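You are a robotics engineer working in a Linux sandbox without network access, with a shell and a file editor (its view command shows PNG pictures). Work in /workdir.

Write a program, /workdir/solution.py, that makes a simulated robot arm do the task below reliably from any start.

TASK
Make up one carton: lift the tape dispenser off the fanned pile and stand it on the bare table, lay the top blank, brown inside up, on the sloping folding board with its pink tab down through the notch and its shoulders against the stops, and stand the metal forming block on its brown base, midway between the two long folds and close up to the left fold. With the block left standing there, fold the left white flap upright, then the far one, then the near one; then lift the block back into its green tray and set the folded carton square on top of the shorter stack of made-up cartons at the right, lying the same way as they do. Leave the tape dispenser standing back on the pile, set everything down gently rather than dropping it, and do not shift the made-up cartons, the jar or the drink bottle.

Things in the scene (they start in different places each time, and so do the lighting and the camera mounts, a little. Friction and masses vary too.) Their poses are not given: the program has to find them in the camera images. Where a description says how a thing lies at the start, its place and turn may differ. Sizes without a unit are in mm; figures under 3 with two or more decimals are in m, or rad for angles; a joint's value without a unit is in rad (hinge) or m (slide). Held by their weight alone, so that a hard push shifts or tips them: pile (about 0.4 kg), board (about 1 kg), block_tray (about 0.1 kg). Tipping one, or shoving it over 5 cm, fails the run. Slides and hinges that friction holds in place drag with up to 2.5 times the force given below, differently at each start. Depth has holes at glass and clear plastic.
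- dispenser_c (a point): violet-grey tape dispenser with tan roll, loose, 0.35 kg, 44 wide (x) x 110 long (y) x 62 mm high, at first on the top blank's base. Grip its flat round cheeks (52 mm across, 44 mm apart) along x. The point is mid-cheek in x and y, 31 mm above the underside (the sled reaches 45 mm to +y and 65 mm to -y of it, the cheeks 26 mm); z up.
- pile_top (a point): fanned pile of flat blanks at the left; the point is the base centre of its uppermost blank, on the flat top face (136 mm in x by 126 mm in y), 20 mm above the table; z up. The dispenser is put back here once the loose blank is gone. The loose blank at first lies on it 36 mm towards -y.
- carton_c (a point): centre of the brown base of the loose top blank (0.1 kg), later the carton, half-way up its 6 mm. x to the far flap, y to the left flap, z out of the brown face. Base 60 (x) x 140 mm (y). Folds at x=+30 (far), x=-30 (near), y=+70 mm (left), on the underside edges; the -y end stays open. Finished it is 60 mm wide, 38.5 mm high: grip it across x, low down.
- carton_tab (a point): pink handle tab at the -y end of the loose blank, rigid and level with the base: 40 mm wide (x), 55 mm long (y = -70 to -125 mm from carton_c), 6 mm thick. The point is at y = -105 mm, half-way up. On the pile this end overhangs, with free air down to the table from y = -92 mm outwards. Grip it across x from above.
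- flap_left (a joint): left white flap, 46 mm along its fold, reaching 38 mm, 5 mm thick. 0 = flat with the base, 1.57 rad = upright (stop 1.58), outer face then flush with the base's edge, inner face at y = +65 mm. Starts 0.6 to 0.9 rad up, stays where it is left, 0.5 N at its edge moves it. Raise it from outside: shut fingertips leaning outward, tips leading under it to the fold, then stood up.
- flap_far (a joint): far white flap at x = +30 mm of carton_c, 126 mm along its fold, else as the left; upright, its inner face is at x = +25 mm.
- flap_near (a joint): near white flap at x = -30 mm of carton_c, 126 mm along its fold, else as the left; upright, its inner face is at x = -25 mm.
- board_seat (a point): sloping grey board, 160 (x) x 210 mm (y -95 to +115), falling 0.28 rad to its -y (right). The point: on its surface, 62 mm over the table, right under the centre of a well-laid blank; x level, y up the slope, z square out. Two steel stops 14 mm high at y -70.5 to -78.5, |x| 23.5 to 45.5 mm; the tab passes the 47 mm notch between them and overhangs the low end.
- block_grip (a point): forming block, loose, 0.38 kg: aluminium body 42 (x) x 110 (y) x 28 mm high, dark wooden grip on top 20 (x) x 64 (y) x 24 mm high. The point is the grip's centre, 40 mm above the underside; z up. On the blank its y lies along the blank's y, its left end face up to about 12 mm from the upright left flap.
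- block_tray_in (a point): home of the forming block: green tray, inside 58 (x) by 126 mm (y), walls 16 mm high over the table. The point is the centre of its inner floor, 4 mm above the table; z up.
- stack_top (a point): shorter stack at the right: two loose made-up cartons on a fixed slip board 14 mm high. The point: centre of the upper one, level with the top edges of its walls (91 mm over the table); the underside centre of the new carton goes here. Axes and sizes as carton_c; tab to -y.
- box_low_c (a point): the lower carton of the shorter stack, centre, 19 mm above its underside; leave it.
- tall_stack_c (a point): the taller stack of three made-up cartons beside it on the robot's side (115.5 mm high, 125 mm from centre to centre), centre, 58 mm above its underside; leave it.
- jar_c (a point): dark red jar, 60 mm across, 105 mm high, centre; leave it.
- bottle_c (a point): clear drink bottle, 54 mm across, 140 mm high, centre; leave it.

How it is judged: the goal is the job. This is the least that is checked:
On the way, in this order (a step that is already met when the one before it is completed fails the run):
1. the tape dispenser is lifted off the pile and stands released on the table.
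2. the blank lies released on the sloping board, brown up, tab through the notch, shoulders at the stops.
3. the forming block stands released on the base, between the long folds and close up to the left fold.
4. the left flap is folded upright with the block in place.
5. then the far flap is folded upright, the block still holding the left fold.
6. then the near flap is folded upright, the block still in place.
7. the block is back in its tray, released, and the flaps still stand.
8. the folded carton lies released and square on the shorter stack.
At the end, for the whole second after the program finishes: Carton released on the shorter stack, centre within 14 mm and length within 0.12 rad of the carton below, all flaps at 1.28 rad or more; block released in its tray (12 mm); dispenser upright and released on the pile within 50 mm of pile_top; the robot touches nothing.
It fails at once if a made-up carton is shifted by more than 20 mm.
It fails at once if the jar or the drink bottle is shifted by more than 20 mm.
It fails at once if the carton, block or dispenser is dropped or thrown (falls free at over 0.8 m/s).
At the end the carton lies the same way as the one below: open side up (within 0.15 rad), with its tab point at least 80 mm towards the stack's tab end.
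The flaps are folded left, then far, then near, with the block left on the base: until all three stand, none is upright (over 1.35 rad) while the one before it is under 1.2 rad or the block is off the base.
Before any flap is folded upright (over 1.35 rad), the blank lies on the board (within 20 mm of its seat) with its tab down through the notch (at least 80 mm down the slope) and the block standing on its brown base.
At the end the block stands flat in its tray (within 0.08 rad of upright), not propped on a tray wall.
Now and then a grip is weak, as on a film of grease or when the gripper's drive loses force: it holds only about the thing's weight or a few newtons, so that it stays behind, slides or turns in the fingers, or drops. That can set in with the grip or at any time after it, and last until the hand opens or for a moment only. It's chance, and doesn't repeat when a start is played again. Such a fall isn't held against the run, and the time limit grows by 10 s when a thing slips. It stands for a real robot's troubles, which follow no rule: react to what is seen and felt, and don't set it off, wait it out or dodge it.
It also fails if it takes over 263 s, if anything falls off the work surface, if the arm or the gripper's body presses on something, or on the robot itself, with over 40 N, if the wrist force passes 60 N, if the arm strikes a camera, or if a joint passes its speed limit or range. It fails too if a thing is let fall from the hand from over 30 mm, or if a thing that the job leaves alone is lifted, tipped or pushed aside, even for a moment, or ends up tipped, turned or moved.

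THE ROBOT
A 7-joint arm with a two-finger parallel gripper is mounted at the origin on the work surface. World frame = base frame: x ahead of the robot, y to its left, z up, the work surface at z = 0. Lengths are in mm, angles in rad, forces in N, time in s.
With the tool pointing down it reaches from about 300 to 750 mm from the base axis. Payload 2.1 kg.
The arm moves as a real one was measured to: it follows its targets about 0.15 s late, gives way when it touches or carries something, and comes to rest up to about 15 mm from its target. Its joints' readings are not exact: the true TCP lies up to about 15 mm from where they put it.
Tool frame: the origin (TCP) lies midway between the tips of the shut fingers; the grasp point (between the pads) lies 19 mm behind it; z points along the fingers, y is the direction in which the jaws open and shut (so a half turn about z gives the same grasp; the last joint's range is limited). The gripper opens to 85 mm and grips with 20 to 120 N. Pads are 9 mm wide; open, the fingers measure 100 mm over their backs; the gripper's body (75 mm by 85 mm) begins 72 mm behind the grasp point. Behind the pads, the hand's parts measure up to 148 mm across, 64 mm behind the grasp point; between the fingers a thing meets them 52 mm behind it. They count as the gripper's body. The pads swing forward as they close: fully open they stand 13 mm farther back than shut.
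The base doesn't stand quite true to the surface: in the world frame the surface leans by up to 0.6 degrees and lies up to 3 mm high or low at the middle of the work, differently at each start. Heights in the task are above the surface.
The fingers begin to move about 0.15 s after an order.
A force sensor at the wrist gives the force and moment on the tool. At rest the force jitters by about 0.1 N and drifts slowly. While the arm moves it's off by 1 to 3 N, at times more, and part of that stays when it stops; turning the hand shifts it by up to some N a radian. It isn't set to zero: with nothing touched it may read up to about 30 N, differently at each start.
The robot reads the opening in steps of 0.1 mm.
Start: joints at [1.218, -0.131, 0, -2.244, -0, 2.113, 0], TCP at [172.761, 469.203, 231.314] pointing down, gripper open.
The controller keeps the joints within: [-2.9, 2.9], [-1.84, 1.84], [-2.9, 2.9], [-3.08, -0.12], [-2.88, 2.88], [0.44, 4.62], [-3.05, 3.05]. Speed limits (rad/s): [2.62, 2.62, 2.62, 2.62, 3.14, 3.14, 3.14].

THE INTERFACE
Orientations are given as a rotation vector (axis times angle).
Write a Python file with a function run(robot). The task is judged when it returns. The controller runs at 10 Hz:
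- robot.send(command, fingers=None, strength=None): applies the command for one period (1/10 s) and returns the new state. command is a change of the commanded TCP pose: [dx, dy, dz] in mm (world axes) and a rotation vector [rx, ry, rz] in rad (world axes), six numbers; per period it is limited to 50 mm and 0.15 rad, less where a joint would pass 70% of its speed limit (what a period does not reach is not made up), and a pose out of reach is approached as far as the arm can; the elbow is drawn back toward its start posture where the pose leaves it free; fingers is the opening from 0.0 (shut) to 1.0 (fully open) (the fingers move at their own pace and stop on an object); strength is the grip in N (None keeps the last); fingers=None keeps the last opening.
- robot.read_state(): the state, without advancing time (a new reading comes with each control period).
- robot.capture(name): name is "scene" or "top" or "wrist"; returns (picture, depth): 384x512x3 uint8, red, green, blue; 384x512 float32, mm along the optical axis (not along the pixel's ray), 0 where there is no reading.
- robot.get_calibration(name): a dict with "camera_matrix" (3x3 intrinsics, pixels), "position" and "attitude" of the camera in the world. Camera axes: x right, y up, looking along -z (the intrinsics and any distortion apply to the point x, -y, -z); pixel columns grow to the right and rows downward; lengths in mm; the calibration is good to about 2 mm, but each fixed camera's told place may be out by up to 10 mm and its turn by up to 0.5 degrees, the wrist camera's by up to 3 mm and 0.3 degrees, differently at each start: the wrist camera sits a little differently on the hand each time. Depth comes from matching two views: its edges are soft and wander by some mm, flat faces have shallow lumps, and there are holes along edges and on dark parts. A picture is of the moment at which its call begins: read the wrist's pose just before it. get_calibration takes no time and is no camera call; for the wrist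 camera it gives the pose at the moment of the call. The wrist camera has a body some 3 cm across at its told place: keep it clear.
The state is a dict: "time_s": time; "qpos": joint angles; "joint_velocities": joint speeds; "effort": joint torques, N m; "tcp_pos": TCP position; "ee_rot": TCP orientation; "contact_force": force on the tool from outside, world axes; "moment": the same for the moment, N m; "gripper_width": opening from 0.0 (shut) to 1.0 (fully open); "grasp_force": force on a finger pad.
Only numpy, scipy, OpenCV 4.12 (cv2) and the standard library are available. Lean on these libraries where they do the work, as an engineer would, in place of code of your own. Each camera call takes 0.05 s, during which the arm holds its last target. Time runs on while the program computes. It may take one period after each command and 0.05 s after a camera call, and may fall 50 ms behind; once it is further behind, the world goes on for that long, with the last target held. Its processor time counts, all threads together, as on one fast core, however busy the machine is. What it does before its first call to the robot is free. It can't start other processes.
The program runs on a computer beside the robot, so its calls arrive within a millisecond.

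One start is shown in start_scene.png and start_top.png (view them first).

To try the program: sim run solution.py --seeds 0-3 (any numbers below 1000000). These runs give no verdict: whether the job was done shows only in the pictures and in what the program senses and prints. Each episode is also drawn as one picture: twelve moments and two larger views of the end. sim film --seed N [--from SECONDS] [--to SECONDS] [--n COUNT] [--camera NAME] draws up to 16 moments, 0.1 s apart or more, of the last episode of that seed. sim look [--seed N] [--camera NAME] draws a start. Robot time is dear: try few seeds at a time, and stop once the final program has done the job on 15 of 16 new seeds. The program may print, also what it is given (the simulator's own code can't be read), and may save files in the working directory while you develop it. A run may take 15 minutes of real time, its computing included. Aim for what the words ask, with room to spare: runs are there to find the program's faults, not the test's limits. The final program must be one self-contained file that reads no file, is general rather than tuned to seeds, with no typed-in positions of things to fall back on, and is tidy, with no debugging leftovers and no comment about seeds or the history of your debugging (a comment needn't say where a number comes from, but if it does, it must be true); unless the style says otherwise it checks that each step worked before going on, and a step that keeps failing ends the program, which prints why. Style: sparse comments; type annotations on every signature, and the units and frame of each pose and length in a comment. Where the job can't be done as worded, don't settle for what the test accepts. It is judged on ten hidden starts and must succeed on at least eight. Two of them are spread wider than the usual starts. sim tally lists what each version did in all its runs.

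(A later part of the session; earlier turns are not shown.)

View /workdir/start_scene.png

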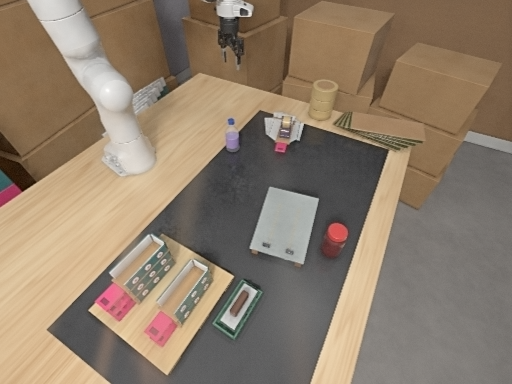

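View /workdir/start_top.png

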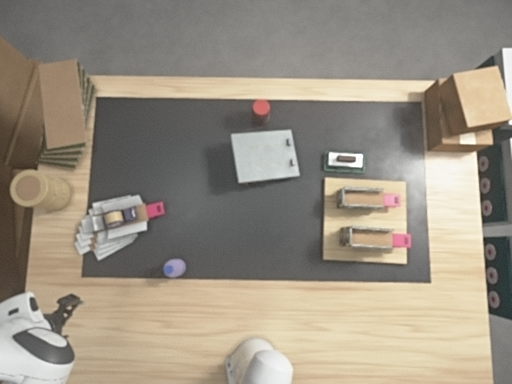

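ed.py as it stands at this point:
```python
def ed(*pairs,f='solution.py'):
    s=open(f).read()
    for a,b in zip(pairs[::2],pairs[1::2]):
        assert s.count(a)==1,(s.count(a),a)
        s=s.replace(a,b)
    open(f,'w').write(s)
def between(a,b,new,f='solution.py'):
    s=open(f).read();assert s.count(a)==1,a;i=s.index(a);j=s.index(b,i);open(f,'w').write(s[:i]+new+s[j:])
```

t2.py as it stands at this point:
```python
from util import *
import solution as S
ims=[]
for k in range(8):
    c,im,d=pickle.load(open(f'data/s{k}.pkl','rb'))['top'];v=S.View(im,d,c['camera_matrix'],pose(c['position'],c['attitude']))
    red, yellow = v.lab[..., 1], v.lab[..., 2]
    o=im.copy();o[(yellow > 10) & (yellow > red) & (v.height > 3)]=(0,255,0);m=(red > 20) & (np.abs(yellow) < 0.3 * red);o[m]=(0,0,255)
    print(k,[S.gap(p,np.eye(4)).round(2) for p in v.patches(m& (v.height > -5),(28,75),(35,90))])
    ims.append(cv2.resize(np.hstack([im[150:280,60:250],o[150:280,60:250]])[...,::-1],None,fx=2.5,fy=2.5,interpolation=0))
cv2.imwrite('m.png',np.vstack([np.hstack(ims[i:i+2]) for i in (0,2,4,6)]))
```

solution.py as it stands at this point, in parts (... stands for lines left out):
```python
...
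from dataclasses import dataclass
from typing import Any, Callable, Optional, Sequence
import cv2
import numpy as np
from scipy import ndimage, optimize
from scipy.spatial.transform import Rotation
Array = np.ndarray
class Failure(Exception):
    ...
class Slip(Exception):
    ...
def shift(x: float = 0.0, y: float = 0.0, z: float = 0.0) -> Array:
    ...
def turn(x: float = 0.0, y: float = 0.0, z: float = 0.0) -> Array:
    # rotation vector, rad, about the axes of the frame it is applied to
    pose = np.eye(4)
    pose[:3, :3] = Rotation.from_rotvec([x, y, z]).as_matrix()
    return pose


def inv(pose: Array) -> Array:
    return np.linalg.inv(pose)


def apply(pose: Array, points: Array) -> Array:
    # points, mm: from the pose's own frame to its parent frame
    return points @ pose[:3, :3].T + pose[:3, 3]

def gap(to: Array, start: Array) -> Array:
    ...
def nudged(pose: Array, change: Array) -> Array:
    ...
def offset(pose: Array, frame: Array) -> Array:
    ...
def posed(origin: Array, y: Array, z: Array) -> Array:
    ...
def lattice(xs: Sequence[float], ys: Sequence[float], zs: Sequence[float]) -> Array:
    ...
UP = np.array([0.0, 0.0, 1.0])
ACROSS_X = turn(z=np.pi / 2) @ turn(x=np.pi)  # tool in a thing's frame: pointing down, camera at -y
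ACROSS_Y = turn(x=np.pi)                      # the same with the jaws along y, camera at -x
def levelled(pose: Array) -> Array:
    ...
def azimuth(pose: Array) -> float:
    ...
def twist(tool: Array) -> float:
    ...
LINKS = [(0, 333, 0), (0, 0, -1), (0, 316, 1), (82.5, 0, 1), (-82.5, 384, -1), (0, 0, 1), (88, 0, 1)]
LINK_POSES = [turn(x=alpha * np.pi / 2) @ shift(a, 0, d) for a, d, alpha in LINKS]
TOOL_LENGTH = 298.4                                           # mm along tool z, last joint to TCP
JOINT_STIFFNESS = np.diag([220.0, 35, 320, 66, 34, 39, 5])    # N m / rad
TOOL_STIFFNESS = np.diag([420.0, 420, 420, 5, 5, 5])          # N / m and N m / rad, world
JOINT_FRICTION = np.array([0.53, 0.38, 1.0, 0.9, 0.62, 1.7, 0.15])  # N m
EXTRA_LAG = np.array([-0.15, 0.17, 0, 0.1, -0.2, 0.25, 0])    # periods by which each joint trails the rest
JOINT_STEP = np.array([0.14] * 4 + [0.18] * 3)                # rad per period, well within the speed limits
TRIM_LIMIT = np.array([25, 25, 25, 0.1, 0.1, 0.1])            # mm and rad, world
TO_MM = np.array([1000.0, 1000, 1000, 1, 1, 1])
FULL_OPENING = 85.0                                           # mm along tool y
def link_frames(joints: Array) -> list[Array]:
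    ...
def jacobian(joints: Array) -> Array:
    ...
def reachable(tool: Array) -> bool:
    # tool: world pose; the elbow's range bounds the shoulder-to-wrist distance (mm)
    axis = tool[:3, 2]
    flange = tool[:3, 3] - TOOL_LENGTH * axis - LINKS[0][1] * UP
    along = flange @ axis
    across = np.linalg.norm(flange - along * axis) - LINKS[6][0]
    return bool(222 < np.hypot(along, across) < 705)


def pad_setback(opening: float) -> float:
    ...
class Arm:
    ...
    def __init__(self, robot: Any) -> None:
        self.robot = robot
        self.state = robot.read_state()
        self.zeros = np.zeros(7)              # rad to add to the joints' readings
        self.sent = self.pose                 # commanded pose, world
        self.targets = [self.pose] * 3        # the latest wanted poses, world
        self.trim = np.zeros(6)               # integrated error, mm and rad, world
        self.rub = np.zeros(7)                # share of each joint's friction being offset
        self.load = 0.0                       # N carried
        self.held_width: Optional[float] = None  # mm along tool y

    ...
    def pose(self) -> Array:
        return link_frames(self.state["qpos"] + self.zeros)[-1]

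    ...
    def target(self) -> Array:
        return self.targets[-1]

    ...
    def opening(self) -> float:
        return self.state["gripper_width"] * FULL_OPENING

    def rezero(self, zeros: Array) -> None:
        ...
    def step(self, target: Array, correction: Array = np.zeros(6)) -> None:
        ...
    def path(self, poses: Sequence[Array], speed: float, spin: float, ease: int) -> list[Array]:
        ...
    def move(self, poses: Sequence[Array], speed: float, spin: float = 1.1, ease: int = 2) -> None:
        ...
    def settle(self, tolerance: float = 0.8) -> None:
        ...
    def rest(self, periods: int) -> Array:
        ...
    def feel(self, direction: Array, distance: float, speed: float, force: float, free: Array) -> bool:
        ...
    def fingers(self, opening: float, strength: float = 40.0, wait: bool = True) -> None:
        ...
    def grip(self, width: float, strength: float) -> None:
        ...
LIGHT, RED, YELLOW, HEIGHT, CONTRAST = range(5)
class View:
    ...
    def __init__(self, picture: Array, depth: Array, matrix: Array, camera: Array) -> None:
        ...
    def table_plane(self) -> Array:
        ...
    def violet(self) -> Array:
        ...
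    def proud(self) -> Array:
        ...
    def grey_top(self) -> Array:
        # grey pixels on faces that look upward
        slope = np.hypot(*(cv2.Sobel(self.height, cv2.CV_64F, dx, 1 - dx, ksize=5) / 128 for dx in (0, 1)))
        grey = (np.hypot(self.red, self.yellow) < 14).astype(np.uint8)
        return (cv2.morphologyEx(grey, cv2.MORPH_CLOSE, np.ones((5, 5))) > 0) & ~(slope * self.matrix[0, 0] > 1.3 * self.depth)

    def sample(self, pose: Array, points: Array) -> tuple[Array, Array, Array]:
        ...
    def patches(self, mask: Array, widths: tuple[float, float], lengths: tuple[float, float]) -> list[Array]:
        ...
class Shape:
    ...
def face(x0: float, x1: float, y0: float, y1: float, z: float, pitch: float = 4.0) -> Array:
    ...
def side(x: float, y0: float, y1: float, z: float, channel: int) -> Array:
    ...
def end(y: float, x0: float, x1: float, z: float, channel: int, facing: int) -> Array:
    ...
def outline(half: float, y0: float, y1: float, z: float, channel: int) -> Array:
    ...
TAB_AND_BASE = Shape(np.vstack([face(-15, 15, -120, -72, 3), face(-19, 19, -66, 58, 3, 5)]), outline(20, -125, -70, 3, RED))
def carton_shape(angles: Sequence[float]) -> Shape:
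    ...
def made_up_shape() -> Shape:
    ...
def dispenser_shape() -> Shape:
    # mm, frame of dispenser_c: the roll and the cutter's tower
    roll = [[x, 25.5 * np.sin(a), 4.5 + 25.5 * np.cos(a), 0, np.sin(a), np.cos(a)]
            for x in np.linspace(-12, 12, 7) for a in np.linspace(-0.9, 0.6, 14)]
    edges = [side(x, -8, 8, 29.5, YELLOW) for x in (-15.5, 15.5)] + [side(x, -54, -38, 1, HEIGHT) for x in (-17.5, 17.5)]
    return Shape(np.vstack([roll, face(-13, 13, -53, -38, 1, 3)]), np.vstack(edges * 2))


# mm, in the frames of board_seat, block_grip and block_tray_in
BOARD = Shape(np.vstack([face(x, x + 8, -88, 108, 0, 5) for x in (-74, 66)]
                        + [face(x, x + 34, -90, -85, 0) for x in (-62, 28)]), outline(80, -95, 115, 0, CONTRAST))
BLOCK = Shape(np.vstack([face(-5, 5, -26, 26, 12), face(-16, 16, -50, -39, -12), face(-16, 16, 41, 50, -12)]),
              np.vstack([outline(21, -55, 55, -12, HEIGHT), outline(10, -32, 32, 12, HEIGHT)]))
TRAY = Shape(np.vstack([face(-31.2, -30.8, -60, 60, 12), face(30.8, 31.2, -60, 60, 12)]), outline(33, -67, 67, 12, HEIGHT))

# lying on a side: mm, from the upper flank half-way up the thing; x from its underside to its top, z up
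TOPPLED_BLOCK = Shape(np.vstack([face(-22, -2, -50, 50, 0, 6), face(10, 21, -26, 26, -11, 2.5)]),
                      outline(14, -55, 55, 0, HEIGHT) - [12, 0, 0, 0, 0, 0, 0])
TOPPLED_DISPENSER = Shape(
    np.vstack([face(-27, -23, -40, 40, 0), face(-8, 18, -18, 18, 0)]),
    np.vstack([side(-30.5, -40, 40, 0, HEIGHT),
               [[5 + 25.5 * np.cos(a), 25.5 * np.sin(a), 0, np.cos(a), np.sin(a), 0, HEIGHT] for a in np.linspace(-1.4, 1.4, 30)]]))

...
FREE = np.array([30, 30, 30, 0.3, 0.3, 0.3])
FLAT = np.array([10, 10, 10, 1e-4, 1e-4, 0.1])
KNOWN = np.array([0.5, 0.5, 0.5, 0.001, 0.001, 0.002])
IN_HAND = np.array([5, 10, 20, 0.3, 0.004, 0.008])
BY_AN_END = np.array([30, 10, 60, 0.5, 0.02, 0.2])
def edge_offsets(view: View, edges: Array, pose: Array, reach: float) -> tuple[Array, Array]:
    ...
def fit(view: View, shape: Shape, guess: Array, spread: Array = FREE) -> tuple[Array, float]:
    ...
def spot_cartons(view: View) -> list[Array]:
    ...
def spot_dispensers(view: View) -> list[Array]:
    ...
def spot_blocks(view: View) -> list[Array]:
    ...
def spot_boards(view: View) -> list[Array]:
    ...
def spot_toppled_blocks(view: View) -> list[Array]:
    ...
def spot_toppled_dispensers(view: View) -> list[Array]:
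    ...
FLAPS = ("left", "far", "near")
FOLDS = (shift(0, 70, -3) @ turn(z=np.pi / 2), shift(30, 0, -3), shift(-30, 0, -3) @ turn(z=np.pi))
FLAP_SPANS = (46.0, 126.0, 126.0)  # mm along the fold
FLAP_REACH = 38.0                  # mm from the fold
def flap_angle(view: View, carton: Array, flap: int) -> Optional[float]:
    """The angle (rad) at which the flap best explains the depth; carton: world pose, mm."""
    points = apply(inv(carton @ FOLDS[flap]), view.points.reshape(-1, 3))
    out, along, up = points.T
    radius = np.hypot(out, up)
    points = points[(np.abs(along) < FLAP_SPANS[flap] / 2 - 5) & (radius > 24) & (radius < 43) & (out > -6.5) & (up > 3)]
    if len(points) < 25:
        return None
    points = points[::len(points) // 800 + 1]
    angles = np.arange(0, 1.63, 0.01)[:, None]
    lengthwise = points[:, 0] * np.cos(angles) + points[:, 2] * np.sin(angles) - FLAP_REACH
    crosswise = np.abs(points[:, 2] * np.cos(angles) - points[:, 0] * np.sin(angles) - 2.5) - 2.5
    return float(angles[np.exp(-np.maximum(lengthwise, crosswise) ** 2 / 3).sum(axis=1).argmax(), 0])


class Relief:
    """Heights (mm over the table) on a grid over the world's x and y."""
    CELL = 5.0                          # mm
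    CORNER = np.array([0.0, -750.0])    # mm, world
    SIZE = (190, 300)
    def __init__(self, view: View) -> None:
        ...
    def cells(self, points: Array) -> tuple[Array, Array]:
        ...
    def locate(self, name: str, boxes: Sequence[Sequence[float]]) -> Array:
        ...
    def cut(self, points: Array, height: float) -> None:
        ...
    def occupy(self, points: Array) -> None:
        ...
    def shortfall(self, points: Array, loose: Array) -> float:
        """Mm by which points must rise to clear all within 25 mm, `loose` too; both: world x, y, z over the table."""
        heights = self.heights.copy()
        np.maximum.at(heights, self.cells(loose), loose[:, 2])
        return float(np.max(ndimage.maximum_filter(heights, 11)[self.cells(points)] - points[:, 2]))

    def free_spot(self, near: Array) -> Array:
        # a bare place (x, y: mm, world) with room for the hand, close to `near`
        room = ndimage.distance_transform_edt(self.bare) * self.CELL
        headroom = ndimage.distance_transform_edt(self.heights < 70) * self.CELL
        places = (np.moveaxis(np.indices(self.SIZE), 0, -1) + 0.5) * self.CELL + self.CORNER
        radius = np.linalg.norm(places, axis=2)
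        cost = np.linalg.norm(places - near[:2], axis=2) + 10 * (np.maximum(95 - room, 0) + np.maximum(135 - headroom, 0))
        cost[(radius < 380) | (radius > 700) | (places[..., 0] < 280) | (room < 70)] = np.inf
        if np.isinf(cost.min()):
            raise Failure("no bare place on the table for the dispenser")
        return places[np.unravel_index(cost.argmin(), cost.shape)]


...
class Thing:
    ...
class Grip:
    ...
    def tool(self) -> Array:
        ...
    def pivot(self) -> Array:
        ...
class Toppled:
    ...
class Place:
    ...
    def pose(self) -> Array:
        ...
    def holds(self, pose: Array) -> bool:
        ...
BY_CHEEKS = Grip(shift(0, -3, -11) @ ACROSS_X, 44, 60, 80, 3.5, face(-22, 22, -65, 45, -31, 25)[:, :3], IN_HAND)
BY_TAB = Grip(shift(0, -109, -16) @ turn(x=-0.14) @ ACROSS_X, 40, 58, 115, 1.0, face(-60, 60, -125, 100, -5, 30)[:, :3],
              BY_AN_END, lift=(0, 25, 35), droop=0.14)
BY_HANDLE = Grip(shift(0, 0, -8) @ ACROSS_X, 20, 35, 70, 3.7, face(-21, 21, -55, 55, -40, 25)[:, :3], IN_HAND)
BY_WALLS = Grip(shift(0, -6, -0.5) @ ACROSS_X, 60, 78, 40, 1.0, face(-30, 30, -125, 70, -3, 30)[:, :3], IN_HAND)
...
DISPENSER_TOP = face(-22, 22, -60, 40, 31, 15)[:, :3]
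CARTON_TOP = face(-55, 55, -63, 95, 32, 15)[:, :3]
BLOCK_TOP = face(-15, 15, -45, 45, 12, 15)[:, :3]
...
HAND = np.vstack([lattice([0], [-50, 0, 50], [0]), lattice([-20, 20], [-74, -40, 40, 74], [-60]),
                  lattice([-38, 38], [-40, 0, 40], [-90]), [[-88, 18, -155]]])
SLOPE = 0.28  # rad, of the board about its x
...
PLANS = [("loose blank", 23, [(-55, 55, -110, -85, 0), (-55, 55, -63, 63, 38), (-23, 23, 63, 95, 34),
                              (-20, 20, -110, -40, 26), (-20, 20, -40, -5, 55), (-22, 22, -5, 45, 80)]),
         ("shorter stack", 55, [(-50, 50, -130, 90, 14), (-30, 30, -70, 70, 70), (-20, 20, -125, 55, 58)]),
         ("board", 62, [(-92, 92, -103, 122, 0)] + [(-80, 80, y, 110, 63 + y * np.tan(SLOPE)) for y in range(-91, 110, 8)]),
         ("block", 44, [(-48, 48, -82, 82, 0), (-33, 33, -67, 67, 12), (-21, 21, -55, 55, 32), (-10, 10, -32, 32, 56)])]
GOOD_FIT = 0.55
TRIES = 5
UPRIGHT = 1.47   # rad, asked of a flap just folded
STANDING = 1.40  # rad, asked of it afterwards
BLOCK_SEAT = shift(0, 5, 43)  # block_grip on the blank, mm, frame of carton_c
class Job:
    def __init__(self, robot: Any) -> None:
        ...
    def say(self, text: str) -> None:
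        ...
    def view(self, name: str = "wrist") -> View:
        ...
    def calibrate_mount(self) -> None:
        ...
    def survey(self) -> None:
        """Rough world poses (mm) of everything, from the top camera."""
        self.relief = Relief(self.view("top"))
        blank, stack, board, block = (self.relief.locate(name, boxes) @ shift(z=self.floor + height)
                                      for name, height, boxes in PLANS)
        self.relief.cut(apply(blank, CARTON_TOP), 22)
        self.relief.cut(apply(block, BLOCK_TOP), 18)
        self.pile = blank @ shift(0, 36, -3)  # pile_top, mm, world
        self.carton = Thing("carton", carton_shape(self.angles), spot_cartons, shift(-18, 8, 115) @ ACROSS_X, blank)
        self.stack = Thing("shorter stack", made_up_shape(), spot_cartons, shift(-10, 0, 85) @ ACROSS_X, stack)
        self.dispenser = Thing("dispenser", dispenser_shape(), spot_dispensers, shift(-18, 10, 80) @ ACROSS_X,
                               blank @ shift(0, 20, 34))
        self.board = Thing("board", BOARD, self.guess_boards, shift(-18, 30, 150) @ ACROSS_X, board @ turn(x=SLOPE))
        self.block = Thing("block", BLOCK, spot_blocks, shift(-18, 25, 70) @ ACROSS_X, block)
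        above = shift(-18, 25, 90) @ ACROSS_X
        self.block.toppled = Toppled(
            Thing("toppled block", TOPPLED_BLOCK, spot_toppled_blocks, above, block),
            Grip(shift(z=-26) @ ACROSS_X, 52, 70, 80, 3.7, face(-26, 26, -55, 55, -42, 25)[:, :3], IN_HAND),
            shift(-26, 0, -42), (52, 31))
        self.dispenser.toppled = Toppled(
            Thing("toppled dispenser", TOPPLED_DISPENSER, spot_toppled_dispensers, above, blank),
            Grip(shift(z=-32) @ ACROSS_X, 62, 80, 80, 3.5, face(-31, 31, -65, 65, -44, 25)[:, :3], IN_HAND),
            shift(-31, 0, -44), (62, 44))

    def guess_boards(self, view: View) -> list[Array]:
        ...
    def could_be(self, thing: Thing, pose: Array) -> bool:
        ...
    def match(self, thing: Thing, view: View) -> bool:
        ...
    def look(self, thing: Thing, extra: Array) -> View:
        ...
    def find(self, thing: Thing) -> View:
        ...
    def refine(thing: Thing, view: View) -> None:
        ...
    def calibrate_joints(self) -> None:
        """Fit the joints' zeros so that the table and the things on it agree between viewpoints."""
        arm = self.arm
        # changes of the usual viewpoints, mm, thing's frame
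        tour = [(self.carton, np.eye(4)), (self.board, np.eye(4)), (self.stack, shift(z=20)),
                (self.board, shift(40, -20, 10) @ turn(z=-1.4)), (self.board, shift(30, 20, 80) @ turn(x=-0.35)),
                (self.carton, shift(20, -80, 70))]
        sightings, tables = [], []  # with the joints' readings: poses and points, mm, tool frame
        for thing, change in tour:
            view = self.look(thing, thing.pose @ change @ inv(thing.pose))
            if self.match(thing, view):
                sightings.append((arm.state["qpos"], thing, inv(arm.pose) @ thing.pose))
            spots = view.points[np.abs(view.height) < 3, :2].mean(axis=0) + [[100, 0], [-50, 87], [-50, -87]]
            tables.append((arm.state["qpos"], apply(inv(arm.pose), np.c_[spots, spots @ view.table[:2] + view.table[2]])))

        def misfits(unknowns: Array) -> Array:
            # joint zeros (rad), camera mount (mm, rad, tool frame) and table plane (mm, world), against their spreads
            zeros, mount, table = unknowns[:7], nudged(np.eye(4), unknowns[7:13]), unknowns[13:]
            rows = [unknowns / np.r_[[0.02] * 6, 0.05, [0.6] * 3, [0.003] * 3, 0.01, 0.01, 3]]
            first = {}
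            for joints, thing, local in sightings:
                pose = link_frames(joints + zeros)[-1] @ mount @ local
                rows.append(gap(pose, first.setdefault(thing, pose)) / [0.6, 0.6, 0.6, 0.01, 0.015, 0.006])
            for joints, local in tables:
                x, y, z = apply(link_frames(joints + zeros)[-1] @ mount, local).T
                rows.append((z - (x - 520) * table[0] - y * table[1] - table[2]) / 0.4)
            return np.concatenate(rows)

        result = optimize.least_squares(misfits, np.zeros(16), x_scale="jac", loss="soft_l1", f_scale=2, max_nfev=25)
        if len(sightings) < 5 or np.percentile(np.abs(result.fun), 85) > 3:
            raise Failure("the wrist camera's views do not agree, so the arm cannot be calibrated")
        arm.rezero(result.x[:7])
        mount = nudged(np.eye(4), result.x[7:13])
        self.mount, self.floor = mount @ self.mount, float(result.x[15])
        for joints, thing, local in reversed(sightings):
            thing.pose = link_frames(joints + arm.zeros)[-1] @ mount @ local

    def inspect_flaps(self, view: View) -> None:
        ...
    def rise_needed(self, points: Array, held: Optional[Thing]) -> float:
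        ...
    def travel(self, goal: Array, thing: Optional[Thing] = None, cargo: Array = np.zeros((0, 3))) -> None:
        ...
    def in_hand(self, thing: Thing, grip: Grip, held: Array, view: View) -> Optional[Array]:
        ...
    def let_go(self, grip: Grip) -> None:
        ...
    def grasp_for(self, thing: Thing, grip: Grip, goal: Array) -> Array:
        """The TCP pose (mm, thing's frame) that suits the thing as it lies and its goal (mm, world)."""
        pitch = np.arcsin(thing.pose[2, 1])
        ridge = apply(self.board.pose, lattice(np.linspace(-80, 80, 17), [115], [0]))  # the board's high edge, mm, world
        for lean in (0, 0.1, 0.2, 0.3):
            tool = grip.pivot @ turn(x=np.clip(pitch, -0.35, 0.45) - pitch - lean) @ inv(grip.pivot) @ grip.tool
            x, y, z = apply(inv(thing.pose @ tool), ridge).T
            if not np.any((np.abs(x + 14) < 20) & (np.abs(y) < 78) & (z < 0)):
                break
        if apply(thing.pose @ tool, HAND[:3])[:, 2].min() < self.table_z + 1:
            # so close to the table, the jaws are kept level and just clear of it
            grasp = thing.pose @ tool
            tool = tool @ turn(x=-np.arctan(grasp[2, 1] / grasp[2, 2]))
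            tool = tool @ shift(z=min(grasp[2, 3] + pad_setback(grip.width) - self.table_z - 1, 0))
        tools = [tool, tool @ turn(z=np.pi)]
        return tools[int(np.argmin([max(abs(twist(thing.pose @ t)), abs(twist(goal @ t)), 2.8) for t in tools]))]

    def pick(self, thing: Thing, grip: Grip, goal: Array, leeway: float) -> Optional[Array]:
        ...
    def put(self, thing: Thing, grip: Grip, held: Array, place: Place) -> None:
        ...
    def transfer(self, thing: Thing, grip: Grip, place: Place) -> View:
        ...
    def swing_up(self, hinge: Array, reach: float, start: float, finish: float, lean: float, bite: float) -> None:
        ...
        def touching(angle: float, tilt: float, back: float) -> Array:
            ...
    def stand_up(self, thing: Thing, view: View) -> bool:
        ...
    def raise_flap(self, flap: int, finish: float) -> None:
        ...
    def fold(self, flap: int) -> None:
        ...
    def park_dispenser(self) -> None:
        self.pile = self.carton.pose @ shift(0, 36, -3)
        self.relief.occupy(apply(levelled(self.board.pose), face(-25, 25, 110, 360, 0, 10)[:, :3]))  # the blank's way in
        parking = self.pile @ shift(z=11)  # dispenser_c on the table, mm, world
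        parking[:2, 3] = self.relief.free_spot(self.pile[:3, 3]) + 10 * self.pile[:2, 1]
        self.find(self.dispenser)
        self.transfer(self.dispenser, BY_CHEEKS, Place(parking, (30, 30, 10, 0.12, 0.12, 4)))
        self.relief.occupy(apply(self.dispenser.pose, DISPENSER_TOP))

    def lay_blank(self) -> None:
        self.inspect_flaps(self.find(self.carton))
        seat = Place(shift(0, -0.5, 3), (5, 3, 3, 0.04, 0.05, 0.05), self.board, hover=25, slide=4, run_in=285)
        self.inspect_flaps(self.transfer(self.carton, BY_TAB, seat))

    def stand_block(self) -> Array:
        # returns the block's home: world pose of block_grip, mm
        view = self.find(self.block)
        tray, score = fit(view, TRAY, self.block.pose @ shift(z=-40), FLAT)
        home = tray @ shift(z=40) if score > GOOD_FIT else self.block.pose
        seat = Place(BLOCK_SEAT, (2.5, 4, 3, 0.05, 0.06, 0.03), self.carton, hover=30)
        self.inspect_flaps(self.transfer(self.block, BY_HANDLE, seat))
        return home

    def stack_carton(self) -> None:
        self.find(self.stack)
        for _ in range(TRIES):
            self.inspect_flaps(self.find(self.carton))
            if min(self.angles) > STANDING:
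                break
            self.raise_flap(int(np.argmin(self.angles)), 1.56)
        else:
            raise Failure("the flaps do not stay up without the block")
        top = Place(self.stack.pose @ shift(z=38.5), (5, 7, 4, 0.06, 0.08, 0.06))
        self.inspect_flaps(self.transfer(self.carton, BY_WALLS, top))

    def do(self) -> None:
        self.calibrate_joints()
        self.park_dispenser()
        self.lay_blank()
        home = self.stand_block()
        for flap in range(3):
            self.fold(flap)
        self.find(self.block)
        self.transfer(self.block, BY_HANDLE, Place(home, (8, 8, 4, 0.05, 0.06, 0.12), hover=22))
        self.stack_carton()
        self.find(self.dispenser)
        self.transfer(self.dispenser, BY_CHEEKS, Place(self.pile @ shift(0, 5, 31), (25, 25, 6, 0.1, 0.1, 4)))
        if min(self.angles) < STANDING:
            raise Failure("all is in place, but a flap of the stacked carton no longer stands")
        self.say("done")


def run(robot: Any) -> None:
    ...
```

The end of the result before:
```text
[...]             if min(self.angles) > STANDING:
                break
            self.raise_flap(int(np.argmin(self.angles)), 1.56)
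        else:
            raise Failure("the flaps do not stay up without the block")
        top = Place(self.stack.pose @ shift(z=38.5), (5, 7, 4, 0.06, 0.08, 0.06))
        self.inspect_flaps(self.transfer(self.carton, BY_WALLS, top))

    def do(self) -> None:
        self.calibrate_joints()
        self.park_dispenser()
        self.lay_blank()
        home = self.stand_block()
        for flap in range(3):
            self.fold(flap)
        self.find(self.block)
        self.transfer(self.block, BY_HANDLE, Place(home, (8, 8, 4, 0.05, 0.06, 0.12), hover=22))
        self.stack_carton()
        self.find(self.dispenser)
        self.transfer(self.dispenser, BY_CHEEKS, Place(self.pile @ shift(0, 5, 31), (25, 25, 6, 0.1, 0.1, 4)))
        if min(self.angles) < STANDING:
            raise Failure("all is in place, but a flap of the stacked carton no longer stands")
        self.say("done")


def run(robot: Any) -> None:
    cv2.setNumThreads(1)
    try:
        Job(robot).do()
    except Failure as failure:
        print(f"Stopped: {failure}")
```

```bash
cd /workdir; python3 - <<'E'
from ed import *
ed('[0.0, -750.0]','[0.0, -800.0]','(190, 300)','(200, 320)','len(sightings) < 5','len(sightings) < 4',
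'"""Mm by which points must rise to clear all within 25 mm, `loose` too; both: world x, y, z over the table."""','"""The rise (mm) that takes points over all within 25 mm, `loose` too; both: mm, world, z from the table."""',
'no bare place on the table for the dispenser','there is no bare place on the table to put a thing down',
'''def inv(pose: Array) -> Array:
''','''def inv(pose: Array) -> Array:
    # the parent frame's pose, mm, in the pose's own frame
''','# commanded pose, world','# commanded pose, mm, world','wanted poses, world','wanted poses, mm, world','# tool: world pose; the','# tool: world pose, mm; the',
'''        return (cv2.morphologyEx(grey, cv2.MORPH_CLOSE, np.ones((5, 5))) > 0) & ~(slope * self.matrix[0, 0] > 1.3 * self.depth)''',
'''        steep = slope * self.matrix[0, 0] > 1.3 * self.depth
        return (cv2.morphologyEx(grey, cv2.MORPH_CLOSE, np.ones((5, 5))) > 0) & ~steep''',
'0, HEIGHT] for a in np.linspace(-1.4','0, HEIGHT]\n                for a in np.linspace(-1.4',
'self.state["qpos"] + self.zeros)[-1]','self.state["qpos"] + self.zeros)[-1]  # TCP, mm, world','return self.targets[-1]','return self.targets[-1]  # mm, world','* FULL_OPENING\n','* FULL_OPENING  # mm along tool y\n',
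'        self.carton = Thing(',"        # viewpoints and grips: mm, each thing's own frame\n        self.carton = Thing(",
'self.pile = self.carton.pose @ shift(0, 36, -3)\n','self.pile = self.carton.pose @ shift(0, 36, -3)  # pile_top, mm, world\n',
"        self.relief.occupy(apply(levelled(self.board.pose), face(-25, 25, 110, 360, 0, 10)[:, :3]))  # the blank's way in\n",
"        way_in = face(-25, 25, 110, 360, 0, 10)[:, :3]   # kept free for the blank: mm, levelled frame of board_seat\n        self.relief.occupy(apply(levelled(self.board.pose), way_in))\n",
'        seat = Place(shift(0, -0.5','        # carton_c, mm, frame of board_seat\n        seat = Place(shift(0, -0.5',
'0.06, 0.08, 0.06))','0.06, 0.08, 0.06))  # carton_c, mm, world',
'''        self.find(self.block)
        self.transfer(self.block, BY_HANDLE, Place(home, (8, 8, 4, 0.05, 0.06, 0.12), hover=22))
        self.stack_carton()
        self.find(self.dispenser)
        self.transfer(self.dispenser, BY_CHEEKS, Place(self.pile @ shift(0, 5, 31), (25, 25, 6, 0.1, 0.1, 4)))
''','''        self.return_block(home)
        self.stack_carton()
        self.return_dispenser()
''','    def stack_carton','''    def return_block(self, home: Array) -> None:
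        # home: world pose of block_grip, mm
        self.find(self.block)
        self.transfer(self.block, BY_HANDLE, Place(home, (8, 8, 4, 0.05, 0.06, 0.12), hover=22))

    def stack_carton''','    def do(self)','''    def return_dispenser(self) -> None:
        on_pile = self.pile @ shift(0, 5, 31)  # dispenser_c, mm, world
        self.find(self.dispenser)
        self.transfer(self.dispenser, BY_CHEEKS, Place(on_pile, (25, 25, 6, 0.1, 0.1, 4)))

    def do(self)''','home = self.stand_block()','home = self.stand_block()  # mm, world',
'''            x, y, z = apply(inv(thing.pose @ tool), ridge).T
''','''            x, y, z = apply(inv(thing.pose @ tool), ridge).T  # mm, tool frame; the hand leans until it clears this
''')
E
python3 -c "import solution"; md5sum solution.py; time sim run solution.py --seeds 100-107
```

```text
8c6117bbb2ff35e78c5babad1d753f8a  solution.py
seed 100: ran (161.29 s, 0.59 s of it while the program computed)
  peaks (forces smoothed over 0.04 s; joint_speed as a share of its limit): {'wrist_N': 6.91, 'joint_speed': 0.47}
  printed:
      31.1 s  dispenser set down 1.4 mm from its place
      53.1 s  carton set down 2.6 mm from its place
      71.5 s  block set down 0.4 mm from its place
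      82.2 s  left flap at 1.58 rad
      93.1 s  far flap at 1.56 rad
     103.8 s  near flap at 1.59 rad
     122.2 s  block set down 1.3 mm from its place
     141.5 s  carton set down 0.2 mm from its place
     159.9 s  dispenser set down 1.2 mm from its place
     159.9 s  done
seed 101: ran (178.83 s, 0.63 s of it while the program computed)
  peaks (forces smoothed over 0.04 s; joint_speed as a share of its limit): {'wrist_N': 7.59, 'joint_speed': 0.44}
  printed:
      30.6 s  dispenser set down 0.9 mm from its place
      52.0 s  carton set down 1.2 mm from its place
      69.4 s  block set down 0.7 mm from its place
      81.4 s  left flap at 1.58 rad
      93.1 s  far flap at 1.57 rad
     103.1 s  near flap at 1.58 rad
     121.1 s  block set down 1.0 mm from its place
     139.7 s  carton set down 1.0 mm from its place
     149.9 s  poor grip on the dispenser: the fingers lost force
     159.3 s  poor grip on the dispenser: 35 N at 43 mm
     177.5 s  dispenser set down 1.0 mm from its place
     177.5 s  done
seed 102: ran (165.86 s, 0.66 s of it while the program computed)
  peaks (forces smoothed over 0.04 s; joint_speed as a share of its limit): {'wrist_N': 5.96, 'joint_speed': 0.42}
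  printed:
      31.5 s  dispenser set down 1.0 mm from its place
      56.1 s  carton set down 0.7 mm from its place
      73.8 s  block set down 0.6 mm from its place
      85.4 s  left flap at 1.57 rad
      96.5 s  far flap at 1.57 rad
     107.5 s  near flap at 1.57 rad
     124.9 s  block set down 1.7 mm from its place
     144.4 s  carton set down 1.3 mm from its place
     164.5 s  dispenser set down 1.0 mm from its place
     164.5 s  done
seed 103: ran (162.83 s, 0.63 s of it while the program computed)
  peaks (forces smoothed over 0.04 s; joint_speed as a share of its limit): {'wrist_N': 7.64, 'joint_speed': 0.48}
  printed:
      29.8 s  dispenser set down 2.0 mm from its place
      52.7 s  carton set down 1.0 mm from its place
      71.2 s  block set down 1.3 mm from its place
      82.0 s  left flap at 1.59 rad
      91.2 s  far flap at 1.58 rad
     102.1 s  near flap at 1.58 rad
     120.5 s  block set down 0.7 mm from its place
     141.3 s  carton set down 1.2 mm from its place
     161.5 s  dispenser set down 1.3 mm from its place
     161.5 s  done
seed 104: ran (162.92 s, 0.53 s of it while the program computed)
  peaks (forces smoothed over 0.04 s; joint_speed as a share of its limit): {'wrist_N': 5.77, 'joint_speed': 0.49}
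  printed:
      30.7 s  dispenser set down 1.1 mm from its place
      52.9 s  carton set down 0.1 mm from its place
      71.7 s  block set down 1.4 mm from its place
      83.7 s  left flap at 1.57 rad
      94.4 s  far flap at 1.57 rad
     105.9 s  near flap at 1.58 rad
     123.7 s  block set down 0.6 mm from its place
     143.9 s  carton set down 0.7 mm from its place
     161.6 s  dispenser set down 0.9 mm from its place
     161.6 s  done
seed 105: ran (177.15 s, 0.55 s of it while the program computed)
  peaks (forces smoothed over 0.04 s; joint_speed as a share of its limit): {'wrist_N': 7.76, 'joint_speed': 0.48}
  printed:
      31.8 s  dispenser set down 1.3 mm from its place
      55.5 s  carton set down 0.8 mm from its place
      74.0 s  block set down 0.8 mm from its place
      84.9 s  left flap at 1.58 rad
      95.8 s  far flap at 1.57 rad
     106.7 s  near flap at 1.57 rad
     125.3 s  block set down 0.7 mm from its place
     134.4 s  poor grip on the carton: 5 N at 59 mm
     155.6 s  carton set down 0.7 mm from its place
     175.8 s  dispenser set down 0.3 mm from its place
     175.8 s  done
seed 106: ran (164.65 s, 0.55 s of it while the program computed)
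  peaks (forces smoothed over 0.04 s; joint_speed as a share of its limit): {'wrist_N': 6.49, 'joint_speed': 0.49}
  printed:
      31.9 s  dispenser set down 0.7 mm from its place
      53.2 s  carton set down 0.7 mm from its place
      71.3 s  block set down 0.9 mm from its place
      82.9 s  left flap at 1.58 rad
      94.8 s  far flap at 1.57 rad
     106.6 s  near flap at 1.57 rad
     124.0 s  block set down 0.9 mm from its place
     144.8 s  carton set down 0.3 mm from its place
     163.3 s  dispenser set down 0.5 mm from its place
     163.3 s  done
seed 107: ran (176.96 s, 0.66 s of it while the program computed)
  peaks (forces smoothed over 0.04 s; joint_speed as a share of its limit): {'wrist_N': 6.27, 'joint_speed': 0.47}
  printed:
      32.5 s  dispenser set down 0.8 mm from its place
      55.7 s  carton set down 3.0 mm from its place
      74.1 s  block set down 0.5 mm from its place
      86.4 s  left flap at 1.58 rad
      97.8 s  far flap at 1.56 rad
     107.4 s  near flap at 1.59 rad
     126.1 s  block set down 1.6 mm from its place
     146.3 s  carton set down 0.9 mm from its place
     155.8 s  poor grip on the dispenser: the fingers lost force
     175.6 s  dispenser set down 1.3 mm from its place
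     175.6 s  done
seed 100 drawn, picture: /workdir/pics/film_43_100.png
seed 101 drawn, picture: /workdir/pics/film_43_101.png
seed 102 drawn, picture: /workdir/pics/film_43_102.png
seed 103 drawn, picture: /workdir/pics/film_43_103.png
seed 104 drawn, picture: /workdir/pics/film_43_104.png
seed 105 drawn, picture: /workdir/pics/film_43_105.png
seed 106 drawn, picture: /workdir/pics/film_43_106.png
seed 107 drawn, picture: /workdir/pics/film_43_107.png
8 run

real	7m43.528s
user	0m0.033s
sys	0m0.008s
```

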